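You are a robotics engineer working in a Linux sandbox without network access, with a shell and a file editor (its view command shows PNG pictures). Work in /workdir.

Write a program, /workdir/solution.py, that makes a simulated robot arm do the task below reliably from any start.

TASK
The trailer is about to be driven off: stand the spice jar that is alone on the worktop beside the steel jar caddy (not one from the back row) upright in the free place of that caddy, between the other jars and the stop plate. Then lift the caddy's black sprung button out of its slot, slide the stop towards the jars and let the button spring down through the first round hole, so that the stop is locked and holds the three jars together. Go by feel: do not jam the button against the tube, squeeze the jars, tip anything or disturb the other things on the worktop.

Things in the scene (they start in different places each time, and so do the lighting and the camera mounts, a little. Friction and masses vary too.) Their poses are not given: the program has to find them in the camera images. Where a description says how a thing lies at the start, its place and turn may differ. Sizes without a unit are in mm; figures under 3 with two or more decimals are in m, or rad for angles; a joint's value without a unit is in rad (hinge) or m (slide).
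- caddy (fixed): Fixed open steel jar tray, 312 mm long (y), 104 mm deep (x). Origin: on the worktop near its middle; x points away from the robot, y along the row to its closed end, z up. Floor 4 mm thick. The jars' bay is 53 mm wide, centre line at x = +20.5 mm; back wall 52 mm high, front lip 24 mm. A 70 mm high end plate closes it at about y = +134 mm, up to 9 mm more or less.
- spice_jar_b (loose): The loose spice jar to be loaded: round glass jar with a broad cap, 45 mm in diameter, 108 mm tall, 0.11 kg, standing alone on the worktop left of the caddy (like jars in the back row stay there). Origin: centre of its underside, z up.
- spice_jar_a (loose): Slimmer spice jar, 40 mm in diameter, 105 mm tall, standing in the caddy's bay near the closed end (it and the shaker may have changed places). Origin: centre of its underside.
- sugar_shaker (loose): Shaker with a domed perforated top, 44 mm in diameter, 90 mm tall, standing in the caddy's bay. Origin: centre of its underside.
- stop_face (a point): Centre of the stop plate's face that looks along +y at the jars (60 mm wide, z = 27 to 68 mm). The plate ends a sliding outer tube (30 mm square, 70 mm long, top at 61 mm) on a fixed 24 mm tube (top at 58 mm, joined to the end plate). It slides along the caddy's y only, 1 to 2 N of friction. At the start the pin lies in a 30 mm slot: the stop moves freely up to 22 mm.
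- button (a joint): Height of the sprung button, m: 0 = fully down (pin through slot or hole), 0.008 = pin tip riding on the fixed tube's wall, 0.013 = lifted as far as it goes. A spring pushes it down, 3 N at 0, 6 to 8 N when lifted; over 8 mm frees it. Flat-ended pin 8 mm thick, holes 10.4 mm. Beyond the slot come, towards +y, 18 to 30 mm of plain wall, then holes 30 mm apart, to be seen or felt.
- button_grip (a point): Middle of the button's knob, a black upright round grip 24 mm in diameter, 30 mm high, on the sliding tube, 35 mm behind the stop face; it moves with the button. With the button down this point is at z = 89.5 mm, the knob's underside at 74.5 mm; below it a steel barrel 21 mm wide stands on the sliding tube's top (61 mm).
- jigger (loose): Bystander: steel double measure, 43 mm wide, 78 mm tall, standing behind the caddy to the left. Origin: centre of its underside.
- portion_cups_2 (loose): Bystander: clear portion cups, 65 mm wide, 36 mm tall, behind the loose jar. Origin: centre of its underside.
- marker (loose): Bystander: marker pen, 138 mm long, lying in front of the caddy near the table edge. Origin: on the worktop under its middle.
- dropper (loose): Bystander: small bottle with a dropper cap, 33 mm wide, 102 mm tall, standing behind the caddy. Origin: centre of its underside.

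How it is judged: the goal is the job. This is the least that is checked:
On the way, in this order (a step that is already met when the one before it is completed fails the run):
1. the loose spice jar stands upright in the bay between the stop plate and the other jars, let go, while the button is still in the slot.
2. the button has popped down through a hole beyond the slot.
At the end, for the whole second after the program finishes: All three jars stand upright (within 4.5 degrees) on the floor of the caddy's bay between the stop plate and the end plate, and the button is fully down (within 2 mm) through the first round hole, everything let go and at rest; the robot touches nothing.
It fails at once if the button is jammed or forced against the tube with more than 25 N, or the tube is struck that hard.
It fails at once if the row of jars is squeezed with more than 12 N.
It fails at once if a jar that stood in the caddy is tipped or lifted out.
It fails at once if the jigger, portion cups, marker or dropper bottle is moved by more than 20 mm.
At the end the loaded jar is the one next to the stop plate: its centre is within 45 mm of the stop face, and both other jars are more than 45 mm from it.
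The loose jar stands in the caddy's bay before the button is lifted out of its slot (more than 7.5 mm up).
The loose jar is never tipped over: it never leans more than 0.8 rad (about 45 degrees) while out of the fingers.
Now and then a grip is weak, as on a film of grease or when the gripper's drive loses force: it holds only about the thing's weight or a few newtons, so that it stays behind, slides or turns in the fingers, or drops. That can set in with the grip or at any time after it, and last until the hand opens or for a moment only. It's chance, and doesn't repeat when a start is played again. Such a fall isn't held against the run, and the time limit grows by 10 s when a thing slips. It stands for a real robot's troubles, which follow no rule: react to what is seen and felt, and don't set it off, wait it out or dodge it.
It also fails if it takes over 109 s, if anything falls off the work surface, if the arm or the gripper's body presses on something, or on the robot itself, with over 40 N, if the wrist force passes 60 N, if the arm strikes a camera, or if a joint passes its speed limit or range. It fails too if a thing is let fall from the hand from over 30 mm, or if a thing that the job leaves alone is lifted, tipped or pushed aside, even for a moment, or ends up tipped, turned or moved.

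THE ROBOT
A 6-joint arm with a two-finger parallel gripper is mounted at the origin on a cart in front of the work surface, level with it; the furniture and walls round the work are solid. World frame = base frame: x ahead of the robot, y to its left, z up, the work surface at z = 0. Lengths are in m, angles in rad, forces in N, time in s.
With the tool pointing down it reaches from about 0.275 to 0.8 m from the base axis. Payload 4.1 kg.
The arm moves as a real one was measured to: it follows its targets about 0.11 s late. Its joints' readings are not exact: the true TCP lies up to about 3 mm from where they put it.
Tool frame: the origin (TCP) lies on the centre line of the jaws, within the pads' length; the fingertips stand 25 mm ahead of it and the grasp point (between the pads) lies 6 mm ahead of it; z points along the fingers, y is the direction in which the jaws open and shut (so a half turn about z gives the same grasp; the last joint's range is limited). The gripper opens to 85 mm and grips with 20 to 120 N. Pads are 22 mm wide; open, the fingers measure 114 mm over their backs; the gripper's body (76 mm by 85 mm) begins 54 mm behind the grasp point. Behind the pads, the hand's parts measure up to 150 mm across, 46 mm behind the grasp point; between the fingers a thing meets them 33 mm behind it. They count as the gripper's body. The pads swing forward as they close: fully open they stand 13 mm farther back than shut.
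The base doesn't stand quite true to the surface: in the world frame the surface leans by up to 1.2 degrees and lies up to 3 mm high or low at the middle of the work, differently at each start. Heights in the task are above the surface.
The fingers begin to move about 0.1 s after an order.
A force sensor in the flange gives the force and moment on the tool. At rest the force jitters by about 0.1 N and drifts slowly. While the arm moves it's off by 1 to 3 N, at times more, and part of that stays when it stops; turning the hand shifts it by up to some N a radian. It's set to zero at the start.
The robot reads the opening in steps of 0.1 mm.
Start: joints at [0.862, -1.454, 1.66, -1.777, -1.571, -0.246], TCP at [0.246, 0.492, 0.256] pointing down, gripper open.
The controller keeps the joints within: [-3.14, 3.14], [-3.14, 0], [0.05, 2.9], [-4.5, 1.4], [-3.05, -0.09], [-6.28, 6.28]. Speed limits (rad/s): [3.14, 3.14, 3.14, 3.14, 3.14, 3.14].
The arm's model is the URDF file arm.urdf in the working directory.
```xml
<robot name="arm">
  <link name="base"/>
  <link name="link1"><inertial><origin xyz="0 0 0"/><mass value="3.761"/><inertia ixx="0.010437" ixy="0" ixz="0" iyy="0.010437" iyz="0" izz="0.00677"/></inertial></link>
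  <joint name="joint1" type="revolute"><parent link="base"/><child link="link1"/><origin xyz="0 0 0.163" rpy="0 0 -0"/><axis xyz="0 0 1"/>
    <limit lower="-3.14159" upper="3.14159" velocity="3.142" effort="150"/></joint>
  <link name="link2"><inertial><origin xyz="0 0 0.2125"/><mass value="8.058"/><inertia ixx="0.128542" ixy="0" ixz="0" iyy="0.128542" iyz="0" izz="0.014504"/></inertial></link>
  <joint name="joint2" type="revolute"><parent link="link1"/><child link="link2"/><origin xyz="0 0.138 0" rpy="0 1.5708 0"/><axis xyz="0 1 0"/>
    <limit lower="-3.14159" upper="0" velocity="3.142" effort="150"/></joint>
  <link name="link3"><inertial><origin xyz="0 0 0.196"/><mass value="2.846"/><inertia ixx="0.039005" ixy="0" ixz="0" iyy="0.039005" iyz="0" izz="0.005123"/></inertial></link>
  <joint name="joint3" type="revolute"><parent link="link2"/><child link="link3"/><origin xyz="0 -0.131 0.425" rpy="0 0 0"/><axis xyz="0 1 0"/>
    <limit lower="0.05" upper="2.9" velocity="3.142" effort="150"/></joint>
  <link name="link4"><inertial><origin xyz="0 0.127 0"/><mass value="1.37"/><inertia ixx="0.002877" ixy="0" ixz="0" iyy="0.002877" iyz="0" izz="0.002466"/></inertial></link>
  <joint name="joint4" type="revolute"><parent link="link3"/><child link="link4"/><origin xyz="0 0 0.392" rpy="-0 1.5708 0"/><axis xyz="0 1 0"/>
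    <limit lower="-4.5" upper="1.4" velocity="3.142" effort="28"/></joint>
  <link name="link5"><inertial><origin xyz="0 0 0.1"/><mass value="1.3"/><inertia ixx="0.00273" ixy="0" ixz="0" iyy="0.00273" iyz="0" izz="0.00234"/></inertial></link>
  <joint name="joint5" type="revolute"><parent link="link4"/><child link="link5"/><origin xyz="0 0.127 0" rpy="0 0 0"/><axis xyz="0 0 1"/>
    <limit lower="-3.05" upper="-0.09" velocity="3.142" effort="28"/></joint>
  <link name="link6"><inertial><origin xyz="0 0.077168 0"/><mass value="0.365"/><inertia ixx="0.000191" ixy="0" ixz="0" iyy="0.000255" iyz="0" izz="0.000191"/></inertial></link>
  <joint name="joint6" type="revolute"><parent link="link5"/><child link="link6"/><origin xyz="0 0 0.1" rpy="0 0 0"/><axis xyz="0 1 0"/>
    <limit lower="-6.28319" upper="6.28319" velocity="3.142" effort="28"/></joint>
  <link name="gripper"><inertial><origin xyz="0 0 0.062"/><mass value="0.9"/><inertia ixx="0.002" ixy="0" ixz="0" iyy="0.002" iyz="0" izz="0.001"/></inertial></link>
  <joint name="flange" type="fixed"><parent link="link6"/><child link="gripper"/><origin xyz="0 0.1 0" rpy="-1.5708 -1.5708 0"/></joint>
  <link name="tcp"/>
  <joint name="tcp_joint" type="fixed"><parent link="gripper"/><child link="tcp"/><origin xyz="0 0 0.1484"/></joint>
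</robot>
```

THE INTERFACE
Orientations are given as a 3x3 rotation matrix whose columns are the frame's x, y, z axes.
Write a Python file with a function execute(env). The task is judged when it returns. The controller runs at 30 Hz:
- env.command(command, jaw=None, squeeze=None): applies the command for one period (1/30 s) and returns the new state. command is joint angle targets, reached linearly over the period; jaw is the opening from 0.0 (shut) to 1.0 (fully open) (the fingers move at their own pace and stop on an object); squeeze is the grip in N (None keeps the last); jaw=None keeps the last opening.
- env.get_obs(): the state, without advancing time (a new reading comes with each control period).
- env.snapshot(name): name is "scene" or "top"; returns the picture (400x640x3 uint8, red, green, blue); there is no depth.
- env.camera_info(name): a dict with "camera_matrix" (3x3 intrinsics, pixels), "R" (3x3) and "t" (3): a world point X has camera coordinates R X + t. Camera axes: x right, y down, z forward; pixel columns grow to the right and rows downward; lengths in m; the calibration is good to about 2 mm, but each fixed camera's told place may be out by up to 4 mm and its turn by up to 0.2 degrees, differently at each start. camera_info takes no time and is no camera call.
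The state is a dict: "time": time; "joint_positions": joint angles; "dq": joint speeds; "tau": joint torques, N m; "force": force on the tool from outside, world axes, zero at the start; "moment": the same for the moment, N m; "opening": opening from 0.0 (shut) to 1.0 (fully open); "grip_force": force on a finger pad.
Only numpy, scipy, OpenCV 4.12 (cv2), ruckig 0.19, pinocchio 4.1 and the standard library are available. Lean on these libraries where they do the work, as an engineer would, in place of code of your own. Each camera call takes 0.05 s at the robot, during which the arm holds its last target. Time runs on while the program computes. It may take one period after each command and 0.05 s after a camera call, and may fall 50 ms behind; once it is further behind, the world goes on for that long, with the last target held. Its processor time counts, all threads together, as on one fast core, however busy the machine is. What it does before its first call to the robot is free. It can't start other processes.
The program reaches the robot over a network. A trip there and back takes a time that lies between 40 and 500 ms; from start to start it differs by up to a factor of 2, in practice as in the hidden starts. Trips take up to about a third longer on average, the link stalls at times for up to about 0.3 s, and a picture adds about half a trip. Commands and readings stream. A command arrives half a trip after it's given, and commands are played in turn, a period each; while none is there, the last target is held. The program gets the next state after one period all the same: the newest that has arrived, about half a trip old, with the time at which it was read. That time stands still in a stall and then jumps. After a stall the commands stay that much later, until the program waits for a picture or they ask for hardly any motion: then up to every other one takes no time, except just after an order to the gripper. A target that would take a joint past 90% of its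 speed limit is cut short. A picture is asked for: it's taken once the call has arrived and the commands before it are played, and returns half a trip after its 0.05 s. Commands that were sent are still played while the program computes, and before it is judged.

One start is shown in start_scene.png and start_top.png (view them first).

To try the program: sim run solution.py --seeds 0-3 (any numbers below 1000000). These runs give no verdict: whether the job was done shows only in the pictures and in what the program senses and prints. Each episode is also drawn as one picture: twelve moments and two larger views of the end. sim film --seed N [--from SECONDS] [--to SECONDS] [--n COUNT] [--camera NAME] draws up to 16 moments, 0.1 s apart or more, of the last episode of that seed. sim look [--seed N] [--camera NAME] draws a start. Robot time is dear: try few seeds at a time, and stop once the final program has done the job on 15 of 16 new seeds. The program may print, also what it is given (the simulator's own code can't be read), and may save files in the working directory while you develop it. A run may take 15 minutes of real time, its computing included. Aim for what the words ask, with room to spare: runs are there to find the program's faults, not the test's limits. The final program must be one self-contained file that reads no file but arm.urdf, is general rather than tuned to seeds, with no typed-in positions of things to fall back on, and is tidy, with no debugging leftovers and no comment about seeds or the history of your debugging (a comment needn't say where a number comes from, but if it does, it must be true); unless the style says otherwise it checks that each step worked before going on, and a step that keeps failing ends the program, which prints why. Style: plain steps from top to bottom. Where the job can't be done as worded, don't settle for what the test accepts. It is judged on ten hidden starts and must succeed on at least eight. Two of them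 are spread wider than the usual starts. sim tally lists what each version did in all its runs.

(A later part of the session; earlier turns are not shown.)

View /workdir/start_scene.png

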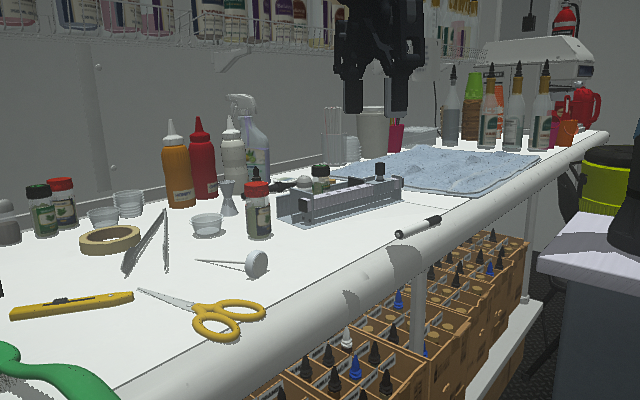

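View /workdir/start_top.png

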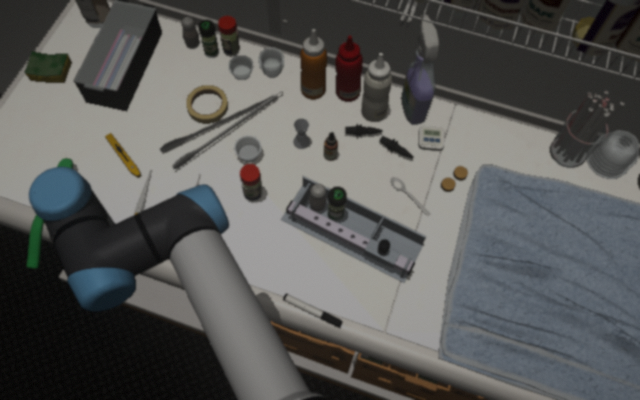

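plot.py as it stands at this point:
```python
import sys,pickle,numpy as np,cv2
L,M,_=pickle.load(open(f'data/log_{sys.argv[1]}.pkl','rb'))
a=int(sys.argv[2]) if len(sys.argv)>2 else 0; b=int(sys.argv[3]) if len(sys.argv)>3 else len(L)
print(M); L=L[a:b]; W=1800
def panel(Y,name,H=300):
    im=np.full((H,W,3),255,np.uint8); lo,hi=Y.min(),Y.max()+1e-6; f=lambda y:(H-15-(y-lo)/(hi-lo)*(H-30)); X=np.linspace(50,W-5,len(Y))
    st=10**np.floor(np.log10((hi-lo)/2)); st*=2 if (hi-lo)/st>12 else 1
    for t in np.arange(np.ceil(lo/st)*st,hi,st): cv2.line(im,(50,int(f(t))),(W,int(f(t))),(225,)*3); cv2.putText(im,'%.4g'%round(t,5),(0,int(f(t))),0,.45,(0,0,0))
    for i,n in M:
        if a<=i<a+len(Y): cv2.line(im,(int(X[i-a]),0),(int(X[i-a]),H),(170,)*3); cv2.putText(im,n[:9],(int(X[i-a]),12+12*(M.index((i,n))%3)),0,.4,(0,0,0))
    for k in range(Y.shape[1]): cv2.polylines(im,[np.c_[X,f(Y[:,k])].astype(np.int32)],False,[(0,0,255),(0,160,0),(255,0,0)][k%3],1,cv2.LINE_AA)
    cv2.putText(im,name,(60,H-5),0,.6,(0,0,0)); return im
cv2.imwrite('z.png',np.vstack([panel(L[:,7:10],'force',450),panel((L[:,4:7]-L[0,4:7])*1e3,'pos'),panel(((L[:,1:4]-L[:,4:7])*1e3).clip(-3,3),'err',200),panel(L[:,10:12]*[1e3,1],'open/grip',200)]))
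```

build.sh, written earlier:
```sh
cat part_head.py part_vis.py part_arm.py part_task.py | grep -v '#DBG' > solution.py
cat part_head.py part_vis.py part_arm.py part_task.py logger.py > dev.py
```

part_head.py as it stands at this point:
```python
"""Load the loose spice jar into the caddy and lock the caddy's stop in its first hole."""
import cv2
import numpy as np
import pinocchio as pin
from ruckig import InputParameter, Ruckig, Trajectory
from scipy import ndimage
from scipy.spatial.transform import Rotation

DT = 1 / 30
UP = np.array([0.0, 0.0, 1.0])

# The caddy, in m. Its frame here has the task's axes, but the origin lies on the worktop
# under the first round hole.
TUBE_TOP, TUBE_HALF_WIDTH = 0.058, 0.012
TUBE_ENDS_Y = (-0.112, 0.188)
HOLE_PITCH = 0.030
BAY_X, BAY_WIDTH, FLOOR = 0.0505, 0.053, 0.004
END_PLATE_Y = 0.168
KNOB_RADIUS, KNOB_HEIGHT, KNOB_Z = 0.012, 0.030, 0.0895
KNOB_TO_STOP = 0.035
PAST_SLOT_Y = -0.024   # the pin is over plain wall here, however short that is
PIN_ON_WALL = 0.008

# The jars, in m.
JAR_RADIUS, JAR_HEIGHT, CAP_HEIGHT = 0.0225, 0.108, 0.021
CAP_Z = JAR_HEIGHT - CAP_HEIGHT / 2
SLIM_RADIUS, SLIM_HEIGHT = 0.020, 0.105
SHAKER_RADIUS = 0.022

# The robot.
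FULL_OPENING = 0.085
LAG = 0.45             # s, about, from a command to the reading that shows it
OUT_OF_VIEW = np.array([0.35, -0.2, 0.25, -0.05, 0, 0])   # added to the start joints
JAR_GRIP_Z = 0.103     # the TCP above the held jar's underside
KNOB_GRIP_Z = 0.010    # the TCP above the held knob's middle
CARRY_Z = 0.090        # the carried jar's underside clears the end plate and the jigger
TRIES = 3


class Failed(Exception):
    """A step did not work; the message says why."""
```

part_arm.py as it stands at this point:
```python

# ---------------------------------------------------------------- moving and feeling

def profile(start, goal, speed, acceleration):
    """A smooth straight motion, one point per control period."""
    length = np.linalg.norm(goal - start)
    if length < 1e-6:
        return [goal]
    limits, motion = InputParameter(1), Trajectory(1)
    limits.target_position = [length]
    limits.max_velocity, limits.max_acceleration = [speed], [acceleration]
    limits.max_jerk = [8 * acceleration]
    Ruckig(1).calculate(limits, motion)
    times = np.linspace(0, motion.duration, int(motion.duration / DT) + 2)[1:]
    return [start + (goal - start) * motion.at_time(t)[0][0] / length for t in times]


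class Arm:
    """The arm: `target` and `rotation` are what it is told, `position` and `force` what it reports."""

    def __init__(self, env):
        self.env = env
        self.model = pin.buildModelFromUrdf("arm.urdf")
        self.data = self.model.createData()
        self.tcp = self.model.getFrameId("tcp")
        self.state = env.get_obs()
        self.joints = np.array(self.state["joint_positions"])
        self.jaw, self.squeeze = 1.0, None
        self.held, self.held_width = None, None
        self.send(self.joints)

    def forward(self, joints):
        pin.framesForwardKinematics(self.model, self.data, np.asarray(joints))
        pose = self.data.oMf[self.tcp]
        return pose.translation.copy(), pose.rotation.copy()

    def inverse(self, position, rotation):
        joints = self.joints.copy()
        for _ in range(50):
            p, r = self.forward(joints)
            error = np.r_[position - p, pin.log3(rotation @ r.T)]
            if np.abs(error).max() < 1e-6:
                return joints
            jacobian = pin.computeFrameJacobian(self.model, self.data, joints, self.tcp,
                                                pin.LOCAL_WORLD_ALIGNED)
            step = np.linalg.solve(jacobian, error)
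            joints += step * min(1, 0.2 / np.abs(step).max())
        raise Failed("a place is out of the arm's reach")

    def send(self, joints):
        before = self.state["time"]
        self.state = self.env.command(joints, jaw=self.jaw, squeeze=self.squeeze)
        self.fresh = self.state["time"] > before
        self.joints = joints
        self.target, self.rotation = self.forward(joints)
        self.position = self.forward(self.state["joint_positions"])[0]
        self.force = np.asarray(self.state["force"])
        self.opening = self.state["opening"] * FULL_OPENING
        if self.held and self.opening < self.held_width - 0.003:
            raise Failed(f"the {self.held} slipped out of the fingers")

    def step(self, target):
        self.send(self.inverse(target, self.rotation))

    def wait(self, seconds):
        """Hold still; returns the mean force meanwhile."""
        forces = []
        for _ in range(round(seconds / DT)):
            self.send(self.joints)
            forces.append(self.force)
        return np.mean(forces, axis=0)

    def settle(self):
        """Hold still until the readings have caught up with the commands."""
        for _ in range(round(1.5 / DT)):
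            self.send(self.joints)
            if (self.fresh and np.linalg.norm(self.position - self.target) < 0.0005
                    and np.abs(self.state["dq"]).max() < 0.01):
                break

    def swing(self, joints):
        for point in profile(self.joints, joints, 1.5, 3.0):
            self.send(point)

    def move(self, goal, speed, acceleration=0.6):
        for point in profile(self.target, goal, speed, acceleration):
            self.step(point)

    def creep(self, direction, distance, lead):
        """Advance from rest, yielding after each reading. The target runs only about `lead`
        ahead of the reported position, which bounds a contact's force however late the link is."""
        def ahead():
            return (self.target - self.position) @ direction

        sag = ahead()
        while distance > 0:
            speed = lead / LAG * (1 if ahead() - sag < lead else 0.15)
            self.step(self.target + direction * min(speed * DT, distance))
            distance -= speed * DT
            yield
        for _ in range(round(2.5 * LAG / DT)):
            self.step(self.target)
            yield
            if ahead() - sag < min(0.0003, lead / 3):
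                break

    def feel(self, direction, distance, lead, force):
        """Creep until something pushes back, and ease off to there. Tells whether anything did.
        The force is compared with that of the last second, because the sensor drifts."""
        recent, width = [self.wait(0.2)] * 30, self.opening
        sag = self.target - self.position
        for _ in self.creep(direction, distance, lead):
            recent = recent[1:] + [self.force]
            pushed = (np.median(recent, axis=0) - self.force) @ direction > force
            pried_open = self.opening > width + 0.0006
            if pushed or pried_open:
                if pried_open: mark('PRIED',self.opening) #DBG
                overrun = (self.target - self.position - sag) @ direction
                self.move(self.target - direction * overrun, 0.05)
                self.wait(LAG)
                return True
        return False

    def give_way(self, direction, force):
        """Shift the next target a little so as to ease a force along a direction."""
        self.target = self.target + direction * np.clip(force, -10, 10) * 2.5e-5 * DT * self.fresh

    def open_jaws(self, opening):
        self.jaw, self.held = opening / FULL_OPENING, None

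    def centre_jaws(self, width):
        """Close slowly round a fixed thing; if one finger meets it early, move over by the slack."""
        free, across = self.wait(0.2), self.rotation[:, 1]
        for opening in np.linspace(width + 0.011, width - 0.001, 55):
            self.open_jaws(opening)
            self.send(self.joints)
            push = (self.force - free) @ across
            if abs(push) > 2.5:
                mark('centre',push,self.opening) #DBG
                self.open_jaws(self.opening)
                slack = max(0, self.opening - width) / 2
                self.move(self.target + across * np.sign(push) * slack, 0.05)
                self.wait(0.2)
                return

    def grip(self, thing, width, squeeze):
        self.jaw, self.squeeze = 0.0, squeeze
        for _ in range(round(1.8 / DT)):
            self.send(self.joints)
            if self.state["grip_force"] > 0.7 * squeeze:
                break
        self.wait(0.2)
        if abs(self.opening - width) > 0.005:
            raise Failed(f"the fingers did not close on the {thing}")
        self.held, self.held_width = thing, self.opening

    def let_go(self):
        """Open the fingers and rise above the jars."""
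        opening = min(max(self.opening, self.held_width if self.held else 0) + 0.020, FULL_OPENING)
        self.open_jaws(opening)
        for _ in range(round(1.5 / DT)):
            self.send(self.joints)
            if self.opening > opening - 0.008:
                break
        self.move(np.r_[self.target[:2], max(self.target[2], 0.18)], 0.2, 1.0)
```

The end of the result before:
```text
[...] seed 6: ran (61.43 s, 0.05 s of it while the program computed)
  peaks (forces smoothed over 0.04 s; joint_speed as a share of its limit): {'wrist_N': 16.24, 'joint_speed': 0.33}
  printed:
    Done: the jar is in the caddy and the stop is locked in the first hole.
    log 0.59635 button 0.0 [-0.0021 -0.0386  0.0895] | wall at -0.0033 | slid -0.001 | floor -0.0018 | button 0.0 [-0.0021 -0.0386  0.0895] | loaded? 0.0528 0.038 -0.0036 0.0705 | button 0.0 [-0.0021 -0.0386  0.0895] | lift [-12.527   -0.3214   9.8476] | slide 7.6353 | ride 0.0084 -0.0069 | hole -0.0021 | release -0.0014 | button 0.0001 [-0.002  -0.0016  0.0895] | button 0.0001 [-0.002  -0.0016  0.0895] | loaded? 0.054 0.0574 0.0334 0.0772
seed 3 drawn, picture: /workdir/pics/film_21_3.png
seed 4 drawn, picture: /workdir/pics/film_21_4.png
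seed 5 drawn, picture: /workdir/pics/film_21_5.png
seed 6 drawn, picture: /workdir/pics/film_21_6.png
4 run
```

```bash
cd /workdir; sed -i 's/= 0.0505, 0.053/= 0.051, 0.053/' part_head.py; sh build.sh; sim run dev.py --seeds 7-13
```

View /workdir/pics/film_21_6.png

```text
seed 7: ran (63.51 s, 0.05 s of it while the program computed)
  peaks (forces smoothed over 0.04 s; joint_speed as a share of its limit): {'wrist_N': 9.39, 'joint_speed': 0.34}
  printed:
    Done: the jar is in the caddy and the stop is locked in the first hole.
    log 0.57345 button 0.0 [-0.0015 -0.0467  0.0895] | wall at -0.0019 | slid 0.0015 | floor -0.0002 | button 0.0 [-0.0015 -0.0467  0.0895] | loaded? 0.0511 0.0452 -0.0117 0.0763 | button 0.0 [-0.0015 -0.0467  0.0895] | lift [ 1.6904 -0.4692  0.2912] | slide 7.7704 | ride 0.0089 -0.0068 | hole -0.0021 | release -0.0015 | button 0.0001 [-0.0015 -0.0013  0.0895] | button 0.0001 [-0.0015 -0.0013  0.0895] | loaded? 0.0521 0.0564 0.0337 0.0784
seed 8: ran (62.38 s)
  peaks (forces smoothed over 0.04 s; joint_speed as a share of its limit): {'wrist_N': 10.3, 'joint_speed': 0.36}
  printed:
    Done: the jar is in the caddy and the stop is locked in the first hole.
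    log 0.58387 button 0.0 [-0.001  -0.0328  0.0895] | wall at -0.0029 | slid -0.001 | floor -0.0001 | button 0.0 [-0.001  -0.0328  0.0895] | loaded? 0.0508 0.0397 0.0022 0.0727 | button 0.0 [-0.001  -0.0328  0.0895] | lift [1.5348 0.2556 1.7242] | slide 7.8405 | ride 0.0081 -0.0068 | hole -0.002 | release -0.0014 | button -0.0001 [-0.0012 -0.0015  0.0895] | button -0.0001 [-0.0012 -0.0015  0.0895] | loaded? 0.0509 0.0572 0.0335 0.0789
seed 9: ran (61.56 s, 0.05 s of it while the program computed)
  peaks (forces smoothed over 0.04 s; joint_speed as a share of its limit): {'wrist_N': 7.7, 'joint_speed': 0.36}
  printed:
    Done: the jar is in the caddy and the stop is locked in the first hole.
    log 0.56028 button 0.0 [-0.0018 -0.0445  0.0895] | wall at -0.0037 | slid 0.002 | floor 0.0005 | button 0.0 [-0.0019 -0.0442  0.0895] | loaded? 0.0523 0.0418 -0.0092 0.0738 | button 0.0 [-0.0019 -0.0442  0.0895] | lift [-4.0738 -0.8256  4.3138] | slide 8.0043 | ride 0.008 -0.0069 | hole -0.0007 | release -0.0 | button -0.0006 [-0.0023  0.      0.0895] | button -0.0006 [-0.0023  0.      0.0895] | loaded? 0.0502 0.0572 0.035 0.0805
seed 10: ran (62.32 s, 0.05 s of it while the program computed)
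  peaks (forces smoothed over 0.04 s; joint_speed as a share of its limit): {'wrist_N': 9.1, 'joint_speed': 0.34}
  printed:
    Done: the jar is in the caddy and the stop is locked in the first hole.
    log 0.57839 button 0.0 [-0.0008 -0.0447  0.0895] | wall at -0.001 | slid 0.001 | floor -0.0009 | button 0.0 [-0.0008 -0.0447  0.0895] | loaded? 0.051 0.0429 -0.0097 0.0758 | button 0.0 [-0.0008 -0.0447  0.0895] | lift [ 0.9965 -0.3677  2.0706] | slide 7.3739 | ride 0.0084 -0.0069 | hole -0.0001 | release 0.0004 | button -0.0001 [-0.0008 -0.      0.0895] | button -0.0001 [-0.0008 -0.      0.0895] | loaded? 0.051 0.0571 0.035 0.0798
seed 11: ran (60.87 s, 0.05 s of it while the program computed)
  peaks (forces smoothed over 0.04 s; joint_speed as a share of its limit): {'wrist_N': 12.29, 'joint_speed': 0.35}
  printed:
    Done: the jar is in the caddy and the stop is locked in the first hole.
    log 0.58055 button 0.0 [-0.0009 -0.0325  0.0895] | slid 0.0045 | floor 0.0055 | button 0.0001 [-0.0006 -0.0324  0.0895] | loaded? 0.0487 0.0464 0.0026 0.0767 | button 0.0001 [-0.0006 -0.0324  0.0895] | lift [11.3874 -1.2455 -3.7737] | slide 7.7488 | ride 0.0079 -0.0069 | hole -0.0028 | release -0.0021 | button 0.0008 [-0.0003 -0.0005  0.0895] | button 0.0008 [-0.0003 -0.0005  0.0895] | loaded? 0.0496 0.0576 0.0345 0.0794
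seed 12: ran (60.18 s, 0.05 s of it while the program computed)
  peaks (forces smoothed over 0.04 s; joint_speed as a share of its limit): {'wrist_N': 7.46, 'joint_speed': 0.34}
  printed:
    Done: the jar is in the caddy and the stop is locked in the first hole.
    log 0.56406 button 0.0 [-0.0016 -0.0368  0.0895] | wall at -0.0013 | slid 0.0005 | floor 0.002 | button 0.0 [-0.0016 -0.0368  0.0895] | loaded? 0.0514 0.0398 -0.0018 0.0717 | button 0.0 [-0.0016 -0.0368  0.0895] | lift [-1.4033  0.0492  1.6044] | slide 7.6354 | ride 0.008 -0.007 | hole -0.0011 | release -0.0004 | button -0.0002 [-0.0018 -0.0006  0.0895] | button -0.0002 [-0.0018 -0.0006  0.0895] | loaded? 0.0501 0.0567 0.0344 0.0769
seed 13: ran (69.16 s)
  peaks (forces smoothed over 0.04 s; joint_speed as a share of its limit): {'wrist_N': 10.31, 'joint_speed': 0.33}
  printed:
    Done: the jar is in the caddy and the stop is locked in the first hole.
    log 0.56302 button 0.0 [-0.0019 -0.0456  0.0895] | wall at -0.0016 | slid -0.0 | floor -0.001 | button 0.0 [-0.0019 -0.0456  0.0895] | loaded? 0.0512 0.0418 -0.0106 0.0673 | button 0.0 [-0.0019 -0.0456  0.0895] | lift [-7.7393  0.0944  6.7118] | slide 7.7146 | ride 0.0085 -0.0069 | hole -0.0015 | release -0.0009 | button 0.0009 [-0.0021 -0.0013  0.0895] | button 0.0009 [-0.0021 -0.0013  0.0895] | loaded? 0.0503 0.0555 0.0337 0.0827
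seed 7 drawn, picture: /workdir/pics/film_28_7.png
seed 8 drawn, picture: /workdir/pics/film_28_8.png
seed 9 drawn, picture: /workdir/pics/film_28_9.png
seed 10 drawn, picture: /workdir/pics/film_28_10.png
seed 11 drawn, picture: /workdir/pics/film_28_11.png
seed 12 drawn, picture: /workdir/pics/film_28_12.png
seed 13 drawn, picture: /workdir/pics/film_28_13.png
7 run
```

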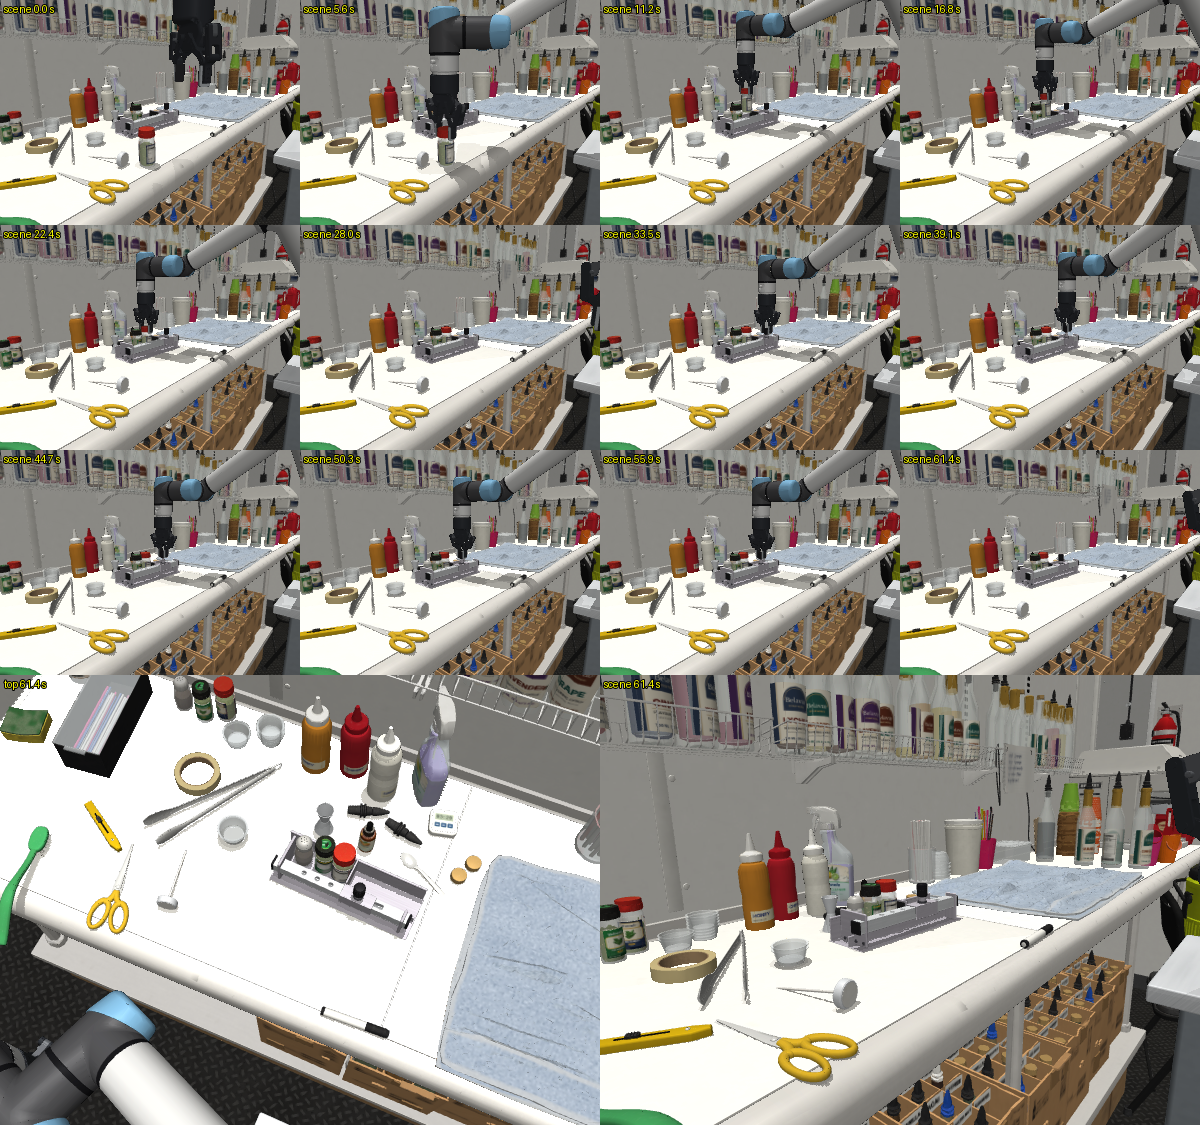

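```bash
cd /workdir; python3 plot.py 0.58055
```

View /workdir/z.png

```text
[(29, 'button'), (121, 'grip'), (247, 'enter'), (345, 'wall'), (561, 'slid'), (721, 'floor'), (808, 'button'), (808, 'loaded?'), (808, 'button'), (917, 'knob'), (1001, 'lift'), (1096, 'slide'), (1275, 'lower'), (1416, 'ride'), (1522, 'hole'), (1583, 'release'), (1670, 'button'), (1670, 'button'), (1670, 'loaded?')]
```

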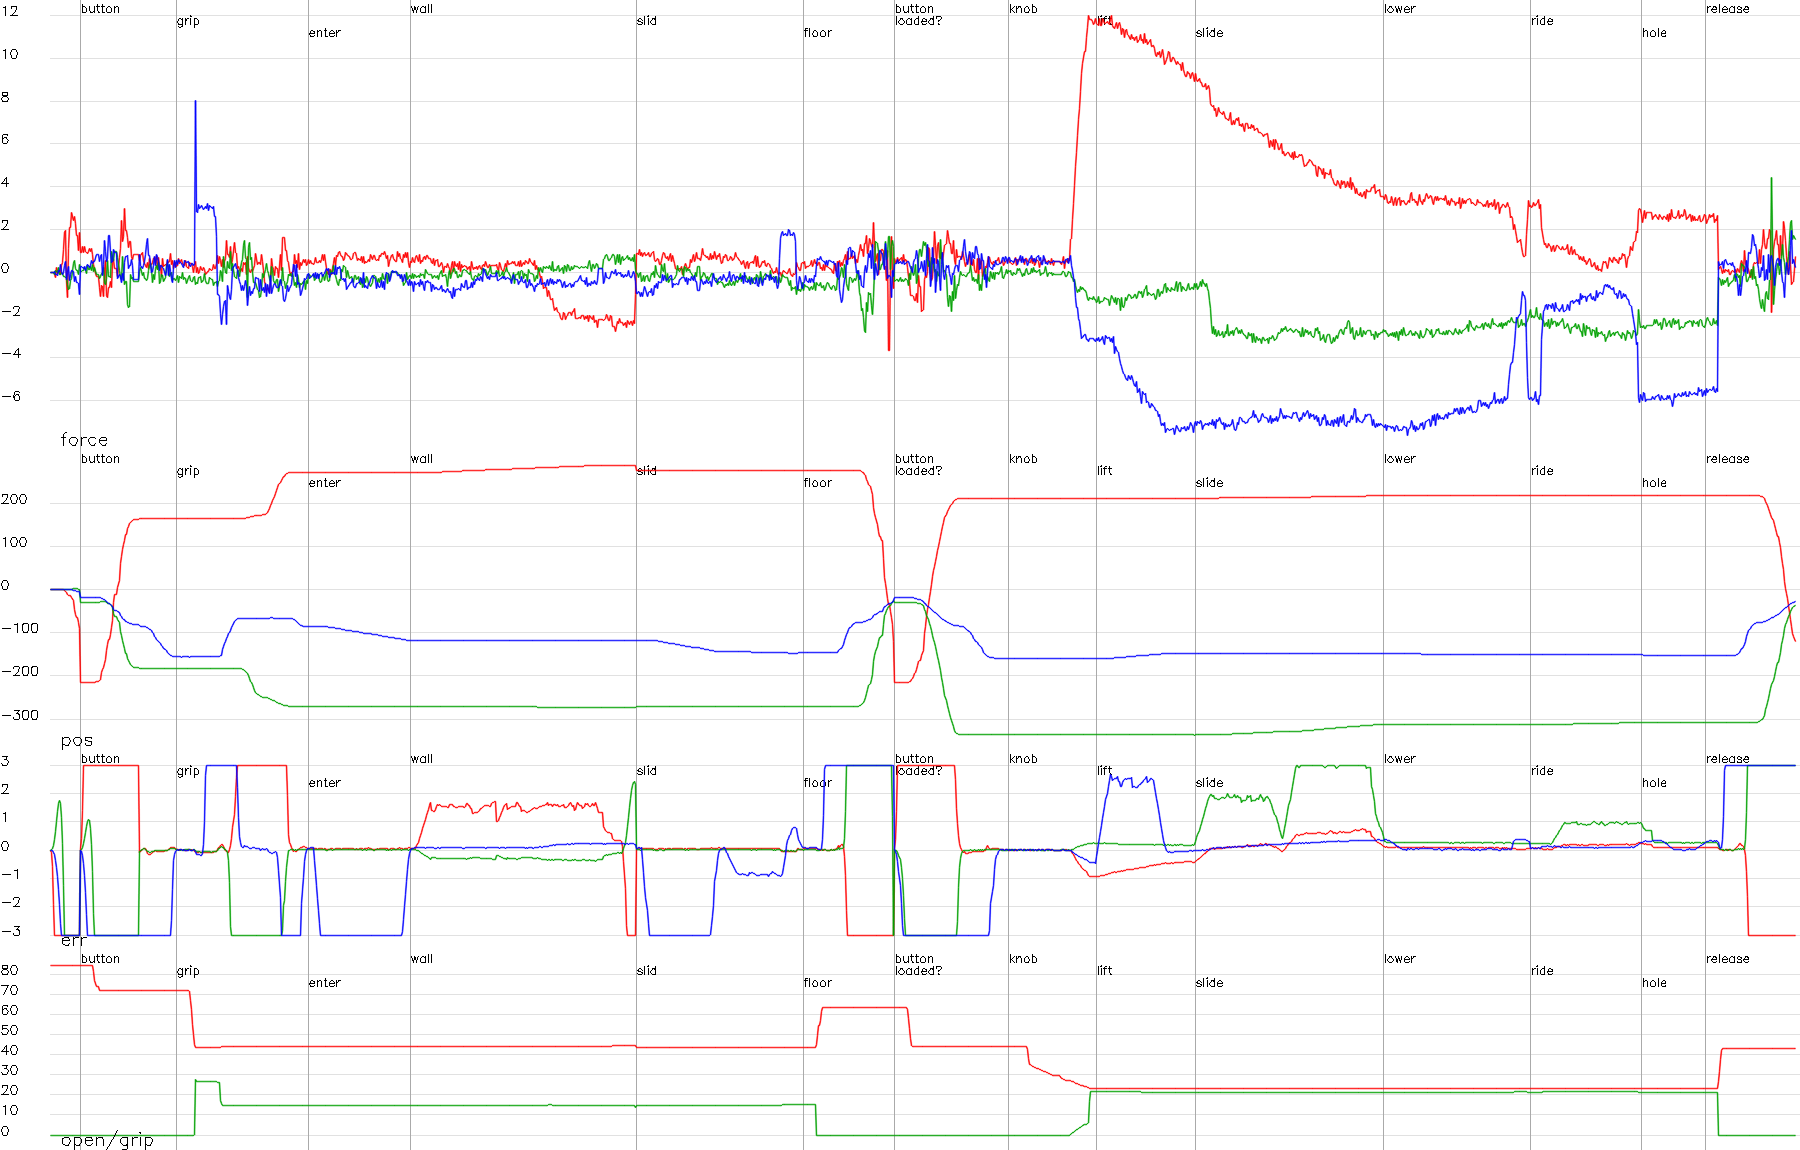

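```bash
cd /workdir; python3 - <<'E'
import glob,pickle,numpy as np
for f in sorted(glob.glob('data/log_*.pkl')):
    L,M,_=pickle.load(open(f,'rb')); m={n:i for i,n in M}
    if 'ride' not in m: continue
    o=[]
    for a,b,k,sg in ((m['wall'],m['slid']-50,7,-1),(m['slid']+3,m['floor']-35,9,1),(m['lower'],m['ride']-32,9,1)):
        r=[L[a:a+6,k].mean()]*60; w=0
        for x in L[a+6:b,k]: r=r[1:]+[x]; w=max(w,sg*(x-np.median(r)))
        o.append(round(w,2))
    print(f,*o)
E
sed -i 's/\[self.wait(0.2)\] \* 30/[self.wait(0.2)] * 60/; s/that of the last second, because the sensor drifts/that of the last two seconds, because the sensor drifts/; s/else 0) + 0.020, FULL/else 0) + 0.015, FULL/; s/self.opening > opening - 0.008/self.opening > opening - 0.005/' part_arm.py; sh build.sh
cat > inject.py <<'E'

class Inj:
    def __init__(s,e,plan): s.e=e; s.plan=plan
    def __getattr__(s,n): return getattr(s.e,n)
    def command(s,q,jaw=None,squeeze=None):
        for name,a,b,w in s.plan:
            t=[i for i,n in MARKS if n==name]
            if t and a<=len(LOG)-t[0]<b: jaw=w/85
        return s.e.command(q,jaw=jaw,squeeze=squeeze)
_ex2=execute; _lock=lock_stop
def execute(env):
    global lock_stop
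    n='%.5f'%env.camera_info('scene')['t'][0]
    plan={'0.55950':[('grip',30,52,48)],'0.60153':[('slide',110,120,26)],'0.56238':[('wall',5,20,48),('slide',20,30,26)]}[n]
    if n=='0.55950':
        def lock_stop(a,s):
            s.caddy.origin=s.caddy.world([.004,0,0]); _lock(a,s)
    _ex2(Inj(env,plan))
E
cat dev.py inject.py > dev_inj.py; sim run dev_inj.py --seeds 0-2
```

```text
data/log_0.56028.pkl 0.23 1.15 0.65
data/log_0.56238.pkl 0.59 0.61 0.68
data/log_0.56302.pkl 0.56 0.75 0.61
data/log_0.56406.pkl 0.37 1.17 0.69
data/log_0.57345.pkl 0.57 1.2 0.67
data/log_0.57839.pkl 0.6 0.77 0.53
data/log_0.57962.pkl 0.46 0.92 0.53
data/log_0.58055.pkl 2.45 0.83 0.86
data/log_0.58387.pkl 0.51 1.05 0.69
data/log_0.58529.pkl 0.68 0.81 0.62
data/log_0.59635.pkl 0.61 0.75 0.81
data/log_0.60153.pkl 0.68 0.56 0.65
data/log_0.60322.pkl 0.9 0.95 0.62
seed 0: ran (79.48 s, 0.05 s of it while the program computed)
  peaks (forces smoothed over 0.04 s; joint_speed as a share of its limit): {'wrist_N': 22.32, 'joint_speed': 0.35}
  printed:
    load_jar: the jar slipped out of the fingers
    load_jar: the jar slipped out of the fingers
    Done: the jar is in the caddy and the stop is locked in the first hole.
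    log 0.55950 button 0.0 [-0.0012 -0.0524  0.0895] | button 0.0 [-0.0012 -0.0524  0.0895] | loaded? 0.0678 0.2591 -0.0174 0.077 | button 0.0 [-0.0012 -0.0524  0.0895] | button 0.0 [-0.0012 -0.0524  0.0895] | loaded? 0.0728 0.259 -0.0174 0.0772 | button 0.0 [-0.0012 -0.0524  0.0895] | wall at -0.0039 | slid 0.002 | floor 0.0003 | button -0.0 [-0.0011 -0.0526  0.0895] | loaded? 0.0506 0.0469 -0.0176 0.0768 | button -0.0 [-0.0011 -0.0526  0.0895] | centre -4.2515 0.0293 | lift [-5.8227  0.3895  6.7758] | slide 7.77 | ride 0.0087 -0.0068 | hole -0.0043 | release -0.0037 | button 0.0014 [-0.0016 -0.003   0.0895] | button 0.0014 [-0.0016 -0.003   0.0895] | loaded? 0.0502 0.0571 0.032 0.079
seed 1: ran (75.25 s)
  peaks (forces smoothed over 0.04 s; joint_speed as a share of its limit): {'wrist_N': 8.79, 'joint_speed': 0.37}
  printed:
    lock_stop: the button sank in the fingers
    Done: the jar is in the caddy and the stop is locked in the first hole.
    log 0.60153 button 0.0 [-0.0014 -0.034   0.0895] | wall at -0.0008 | slid 0.002 | floor 0.0003 | button 0.0 [-0.0014 -0.034   0.0895] | loaded? 0.0518 0.0423 0.001 0.0743 | button 0.0 [-0.0014 -0.034   0.0895] | lift [-3.7    -0.5328  4.4287] | slide 8.2305 | button 0.0083 [-0.0018 -0.0212  0.0975] | button 0.0083 [-0.0018 -0.0212  0.0975] | lift [-2.5395 -0.0239  4.2392] | slide 8.0444 | ride 0.0002 -0.0071 | hole -0.0003 | release 0.0003 | button 0.0004 [-0.0017  0.0003  0.0895] | button 0.0004 [-0.0017  0.0003  0.0895] | loaded? 0.0523 0.0573 0.0353 0.0798
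seed 2: ran (71.63 s)
  peaks (forces smoothed over 0.04 s; joint_speed as a share of its limit): {'wrist_N': 29.62, 'joint_speed': 0.34}
  printed:
    load_jar: the jar slipped out of the fingers
    lock_stop: the button sank in the fingers
    Done: the jar is in the caddy and the stop is locked in the first hole.
    log 0.56238 button 0.0 [ 0.002  -0.0447  0.0895] | PRIED 0.0474 | button -0.0 [ 0.0021 -0.0449  0.0895] | loaded? 0.0482 0.0374 -0.0099 0.077 | button -0.0 [ 0.0021 -0.0449  0.0895] | centre -3.5227 0.0296 | lift [-5.4196 -0.5414  5.4487] | slide 8.095 | button 0.0002 [ 0.0013 -0.042   0.0895] | button 0.0002 [ 0.0013 -0.042   0.0895] | centre -2.7264 0.0297 | lift [-4.2393  0.399   5.571 ] | slide 7.7505 | ride 0.0087 -0.0068 | hole -0.0027 | release -0.0021 | button 0.0007 [ 0.002  -0.0026  0.0895] | button 0.0007 [ 0.002  -0.0026  0.0895] | loaded? 0.0471 0.0563 0.0324 0.0808
seed 0 drawn, picture: /workdir/pics/film_31_0.png
seed 1 drawn, picture: /workdir/pics/film_31_1.png
seed 2 drawn, picture: /workdir/pics/film_31_2.png
3 run
```

```bash
cd /workdir; python3 - <<'E'
import pickle,numpy as np
np.set_printoptions(suppress=True,precision=1,linewidth=200)
for n in ('0.55950','0.56238'):
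    L,M,_=pickle.load(open(f'data/log_{n}.pkl','rb')); L[:,1:7]*=1e3;L[:,10]*=1e3
    i=np.linalg.norm(L[:,7:10],axis=1).argmax(); print(M,i); print(L[i-14:i+16:2,:12])
    if n=='0.55950':
        g=[i for i,m in M if m=='grip'][1]; print(L[g+8:g+90:3,:12])
E
python3 plot.py 0.55950
```

View /workdir/z.png

```text
[(29, 'button'), (121, 'grip'), (255, 'button'), (255, 'loaded?'), (255, 'button'), (347, 'grip'), (468, 'button'), (468, 'loaded?'), (468, 'button'), (560, 'grip'), (736, 'enter'), (835, 'wall'), (932, 'wall at'), (942, 'slid'), (1140, 'floor'), (1229, 'button'), (1229, 'loaded?'), (1229, 'button'), (1342, 'knob'), (1386, 'centre'), (1423, 'lift'), (1517, 'slide'), (1842, 'lower'), (1954, 'ride'), (2031, 'hole'), (2091, 'release'), (2182, 'button'), (2182, 'button'), (2182, 'loaded?')] 1397
[[ 50.4 439.2  47.   98.5 439.2  47.   98.5  -2.    0.7   0.1  30.2   0. ]
 [ 50.6 439.2  47.   98.5 439.1  47.   98.5  -5.8   1.4   4.3  29.3   2.1]
 [ 50.6 439.   47.   98.5 439.   47.1  98.4  -7.    1.6   5.3  29.1   2.7]
 [ 50.7 437.9  47.3  98.5 438.9  47.1  98.5  -9.3   2.    7.8  28.7   3.8]
 [ 50.7 436.9  47.5  98.5 438.9  47.1  98.5 -11.7   1.9  10.2  28.2   4.9]
 [ 50.7 436.6  47.6  98.5 438.9  47.1  98.5 -11.7   1.9  10.2  28.2   4.9]
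 [ 50.9 436.6  47.6  98.5 438.6  47.2  98.5 -17.4   2.3  15.7  27.3   7.9]
 [ 51.  436.6  47.6  98.5 438.5  47.2  98.5 -17.8   2.6  16.6  26.9   8.1]
 [ 51.  436.6  47.6  98.5 438.9  47.1  98.5  -3.1   0.8   0.7  29.3   0.7]
 [ 51.1 436.6  47.6  98.5 438.7  47.1  98.5  -1.7   0.3  -0.3  29.3   0. ]
 [ 51.2 436.6  47.6  98.5 437.8  47.3  98.5  -1.9   0.2  -0.1  29.3   0. ]
 [ 51.2 436.6  47.6  98.5 437.1  47.5  98.5  -1.7   0.6  -0.   29.3   0. ]
 [ 51.3 436.6  47.6  98.5 436.8  47.5  98.5  -2.    0.6   0.1  29.3   0. ]
 [ 51.3 436.6  47.6  98.5 436.7  47.6  98.5  -1.9   0.5  -0.   29.3   0. ]
 [ 51.4 436.6  47.6  98.5 436.6  47.6  98.5  -1.8   0.5  -0.2  29.3   0. ]]
[[ 13.6 572.6 335.2 104.4 572.6 335.2 104.3  -2.2  -0.2  -0.1  72.    0. ]
 [ 13.8 572.6 335.2 104.4 572.6 335.2 104.4  -2.3   0.   -0.1  67.4   0. ]
 [ 13.9 572.6 335.2 104.4 572.5 335.2 104.3  -2.5   0.1   0.3  51.7   0. ]
 [ 13.9 572.6 335.2 104.4 572.5 335.2 104.4  -2.4  -0.1   0.2  46.6   0. ]
 [ 14.1 572.6 335.2 104.4 572.7 335.3 104.5  -2.2   0.2   1.6  43.8  25.9]
 [ 14.1 572.6 335.2 104.4 572.7 335.3 104.5  -2.2   0.2   1.3  43.8  25.9]
 [ 14.2 572.6 335.2 104.7 572.6 335.2 104.4  -2.6   0.2   0.8  44.3   5.8]
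 [ 14.4 572.6 335.2 109.5 572.6 335.2 104.4  -2.6   0.1   0.4  44.3   5.2]
 [ 14.4 572.6 335.2 122.7 572.6 335.2 104.4  -2.7   0.1   0.6  44.3   5.1]
 [ 14.5 572.6 335.2 141.6 572.6 335.2 104.4  -2.7   0.1   0.7  44.3   5.1]
 [ 14.6 572.6 335.2 161.2 572.5 335.2 104.5  -2.6   0.   -0.6  44.3   5. ]
 [ 14.8 572.6 335.2 178.9 572.4 335.2 111.1  -1.7   0.6  -0.4  44.3   4.4]
 [ 14.8 572.6 335.2 189.3 572.4 335.2 119.   -2.2   0.3  -2.2  44.3   3.2]
 [ 14.9 572.6 335.2 191.9 572.5 335.2 132.3  -1.7  -0.2  -1.7  43.6   4. ]
 [ 15.1 572.6 335.2 192.  572.7 335.3 156.3  -2.2  -0.4   0.5  24.    0. ]
 [ 15.2 572.6 335.2 192.  572.8 335.3 175.7  -2.5   0.4   0.1   6.7   0. ]
 [ 15.3 572.6 335.2 192.  572.8 335.3 187.2  -2.1   0.1   0.4   0.    0. ]
 [ 15.3 572.6 335.2 192.  572.7 335.3 190.4  -1.8  -0.    0.2   0.    0. ]
 [ 15.4 572.6 335.2 192.  572.6 335.2 192.   -1.8   0.3  -0.5   9.5   0. ]
 [ 15.6 572.6 335.2 192.  572.6 335.2 192.   -1.9   0.1  -0.6  26.9   0. ]
 [ 15.6 572.6 335.2 192.  572.6 335.2 192.   -1.8   0.3  -0.7  35.6   0. ]
 [ 15.8 572.6 335.2 192.  572.6 335.2 192.   -1.9  -0.1  -0.8  54.1   0. ]
 [ 15.9 572.5 335.3 192.  572.6 335.2 192.   -2.    0.   -0.7  59.1   0. ]
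 [ 15.9 569.4 338.1 192.6 572.6 335.2 192.   -1.7   0.2  -0.5  59.1   0. ]
 [ 16.1 557.1 349.1 195.1 572.6 335.2 192.   -1.8  -0.1  -0.9  59.1   0. ]
 [ 16.1 534.  368.2 199.4 572.6 335.2 192.   -1.8   0.1  -0.6  59.1   0. ]
 [ 16.3 499.1 393.6 205.3 571.9 335.8 192.1  -1.3  -0.4  -0.6  59.1   0. ]
 [ 16.4 451.5 422.5 212.3 566.7 340.4 193.   -0.3  -1.4  -0.7  59.1   0. ]]
[(29, 'button'), (128, 'grip'), (308, 'enter'), (412, 'wall'), (433, 'PRIED'), (546, 'button'), (546, 'loaded?'), (546, 'button'), (661, 'knob'), (710, 'centre'), (750, 'lift'), (854, 'slide'), (986, 'button'), (986, 'button'), (1105, 'knob'), (1152, 'centre'), (1191, 'lift'), (1298, 'slide'), (1562, 'lower'), (1687, 'ride'), (1803, 'hole'), (1866, 'release'), (1961, 'button'), (1961, 'button'), (1961, 'loaded?')] 1166
[[ 41.9 475.8  56.1  94.4 475.7  56.1  94.4  -3.7   0.9   3.6  29.5   1.8]
 [ 42.  475.1  56.2  94.4 475.5  56.1  94.4  -7.6   1.2   7.7  28.8   3.8]
 [ 42.1 473.8  56.5  94.4 475.4  56.2  94.4 -10.    1.4   9.6  28.4   5. ]
 [ 42.2 473.1  56.6  94.4 475.3  56.2  94.4 -12.    1.5  11.9  27.9   6.1]
 [ 42.2 473.   56.6  94.4 475.2  56.2  94.4 -14.7   1.7  14.2  27.5   7.4]
 [ 42.3 473.   56.6  94.4 475.1  56.2  94.4 -17.1   1.8  16.5  27.    8.5]
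 [ 42.4 473.   56.6  94.4 475.1  56.3  94.5 -18.    2.1  18.   26.8   9.1]
 [ 42.4 473.   56.6  94.4 474.9  56.3  94.5 -19.6   2.6  19.5  26.4  10. ]
 [ 42.5 473.   56.6  94.4 475.2  56.3  94.6   0.3   0.   -0.   29.3   0. ]
 [ 42.5 473.   56.6  94.4 474.7  56.3  94.5   0.1   0.2   0.3  29.7   0. ]
 [ 42.6 473.   56.6  94.4 473.6  56.5  94.4  -0.1   0.1   0.2  29.7   0. ]
 [ 42.7 473.   56.6  94.4 473.1  56.6  94.4   0.2  -0.1   0.4  29.7   0. ]
 [ 42.8 473.   56.6  94.4 473.1  56.6  94.4   0.    0.1   0.2  29.7   0. ]
 [ 42.8 473.   56.6  94.4 473.   56.6  94.4   0.4   0.4   0.4  29.7   0. ]
 [ 42.9 473.   56.6  94.4 473.   56.6  94.4   0.4   0.2   0.3  29.7   0. ]]
[(29, 'button'), (121, 'grip'), (255, 'button'), (255, 'loaded?'), (255, 'button'), (347, 'grip'), (468, 'button'), (468, 'loaded?'), (468, 'button'), (560, 'grip'), (736, 'enter'), (835, 'wall'), (932, 'wall at'), (942, 'slid'), (1140, 'floor'), (1229, 'button'), (1229, 'loaded?'), (1229, 'button'), (1342, 'knob'), (1386, 'centre'), (1423, 'lift'), (1517, 'slide'), (1842, 'lower'), (1954, 'ride'), (2031, 'hole'), (2091, 'release'), (2182, 'button'), (2182, 'button'), (2182, 'loaded?')]
```

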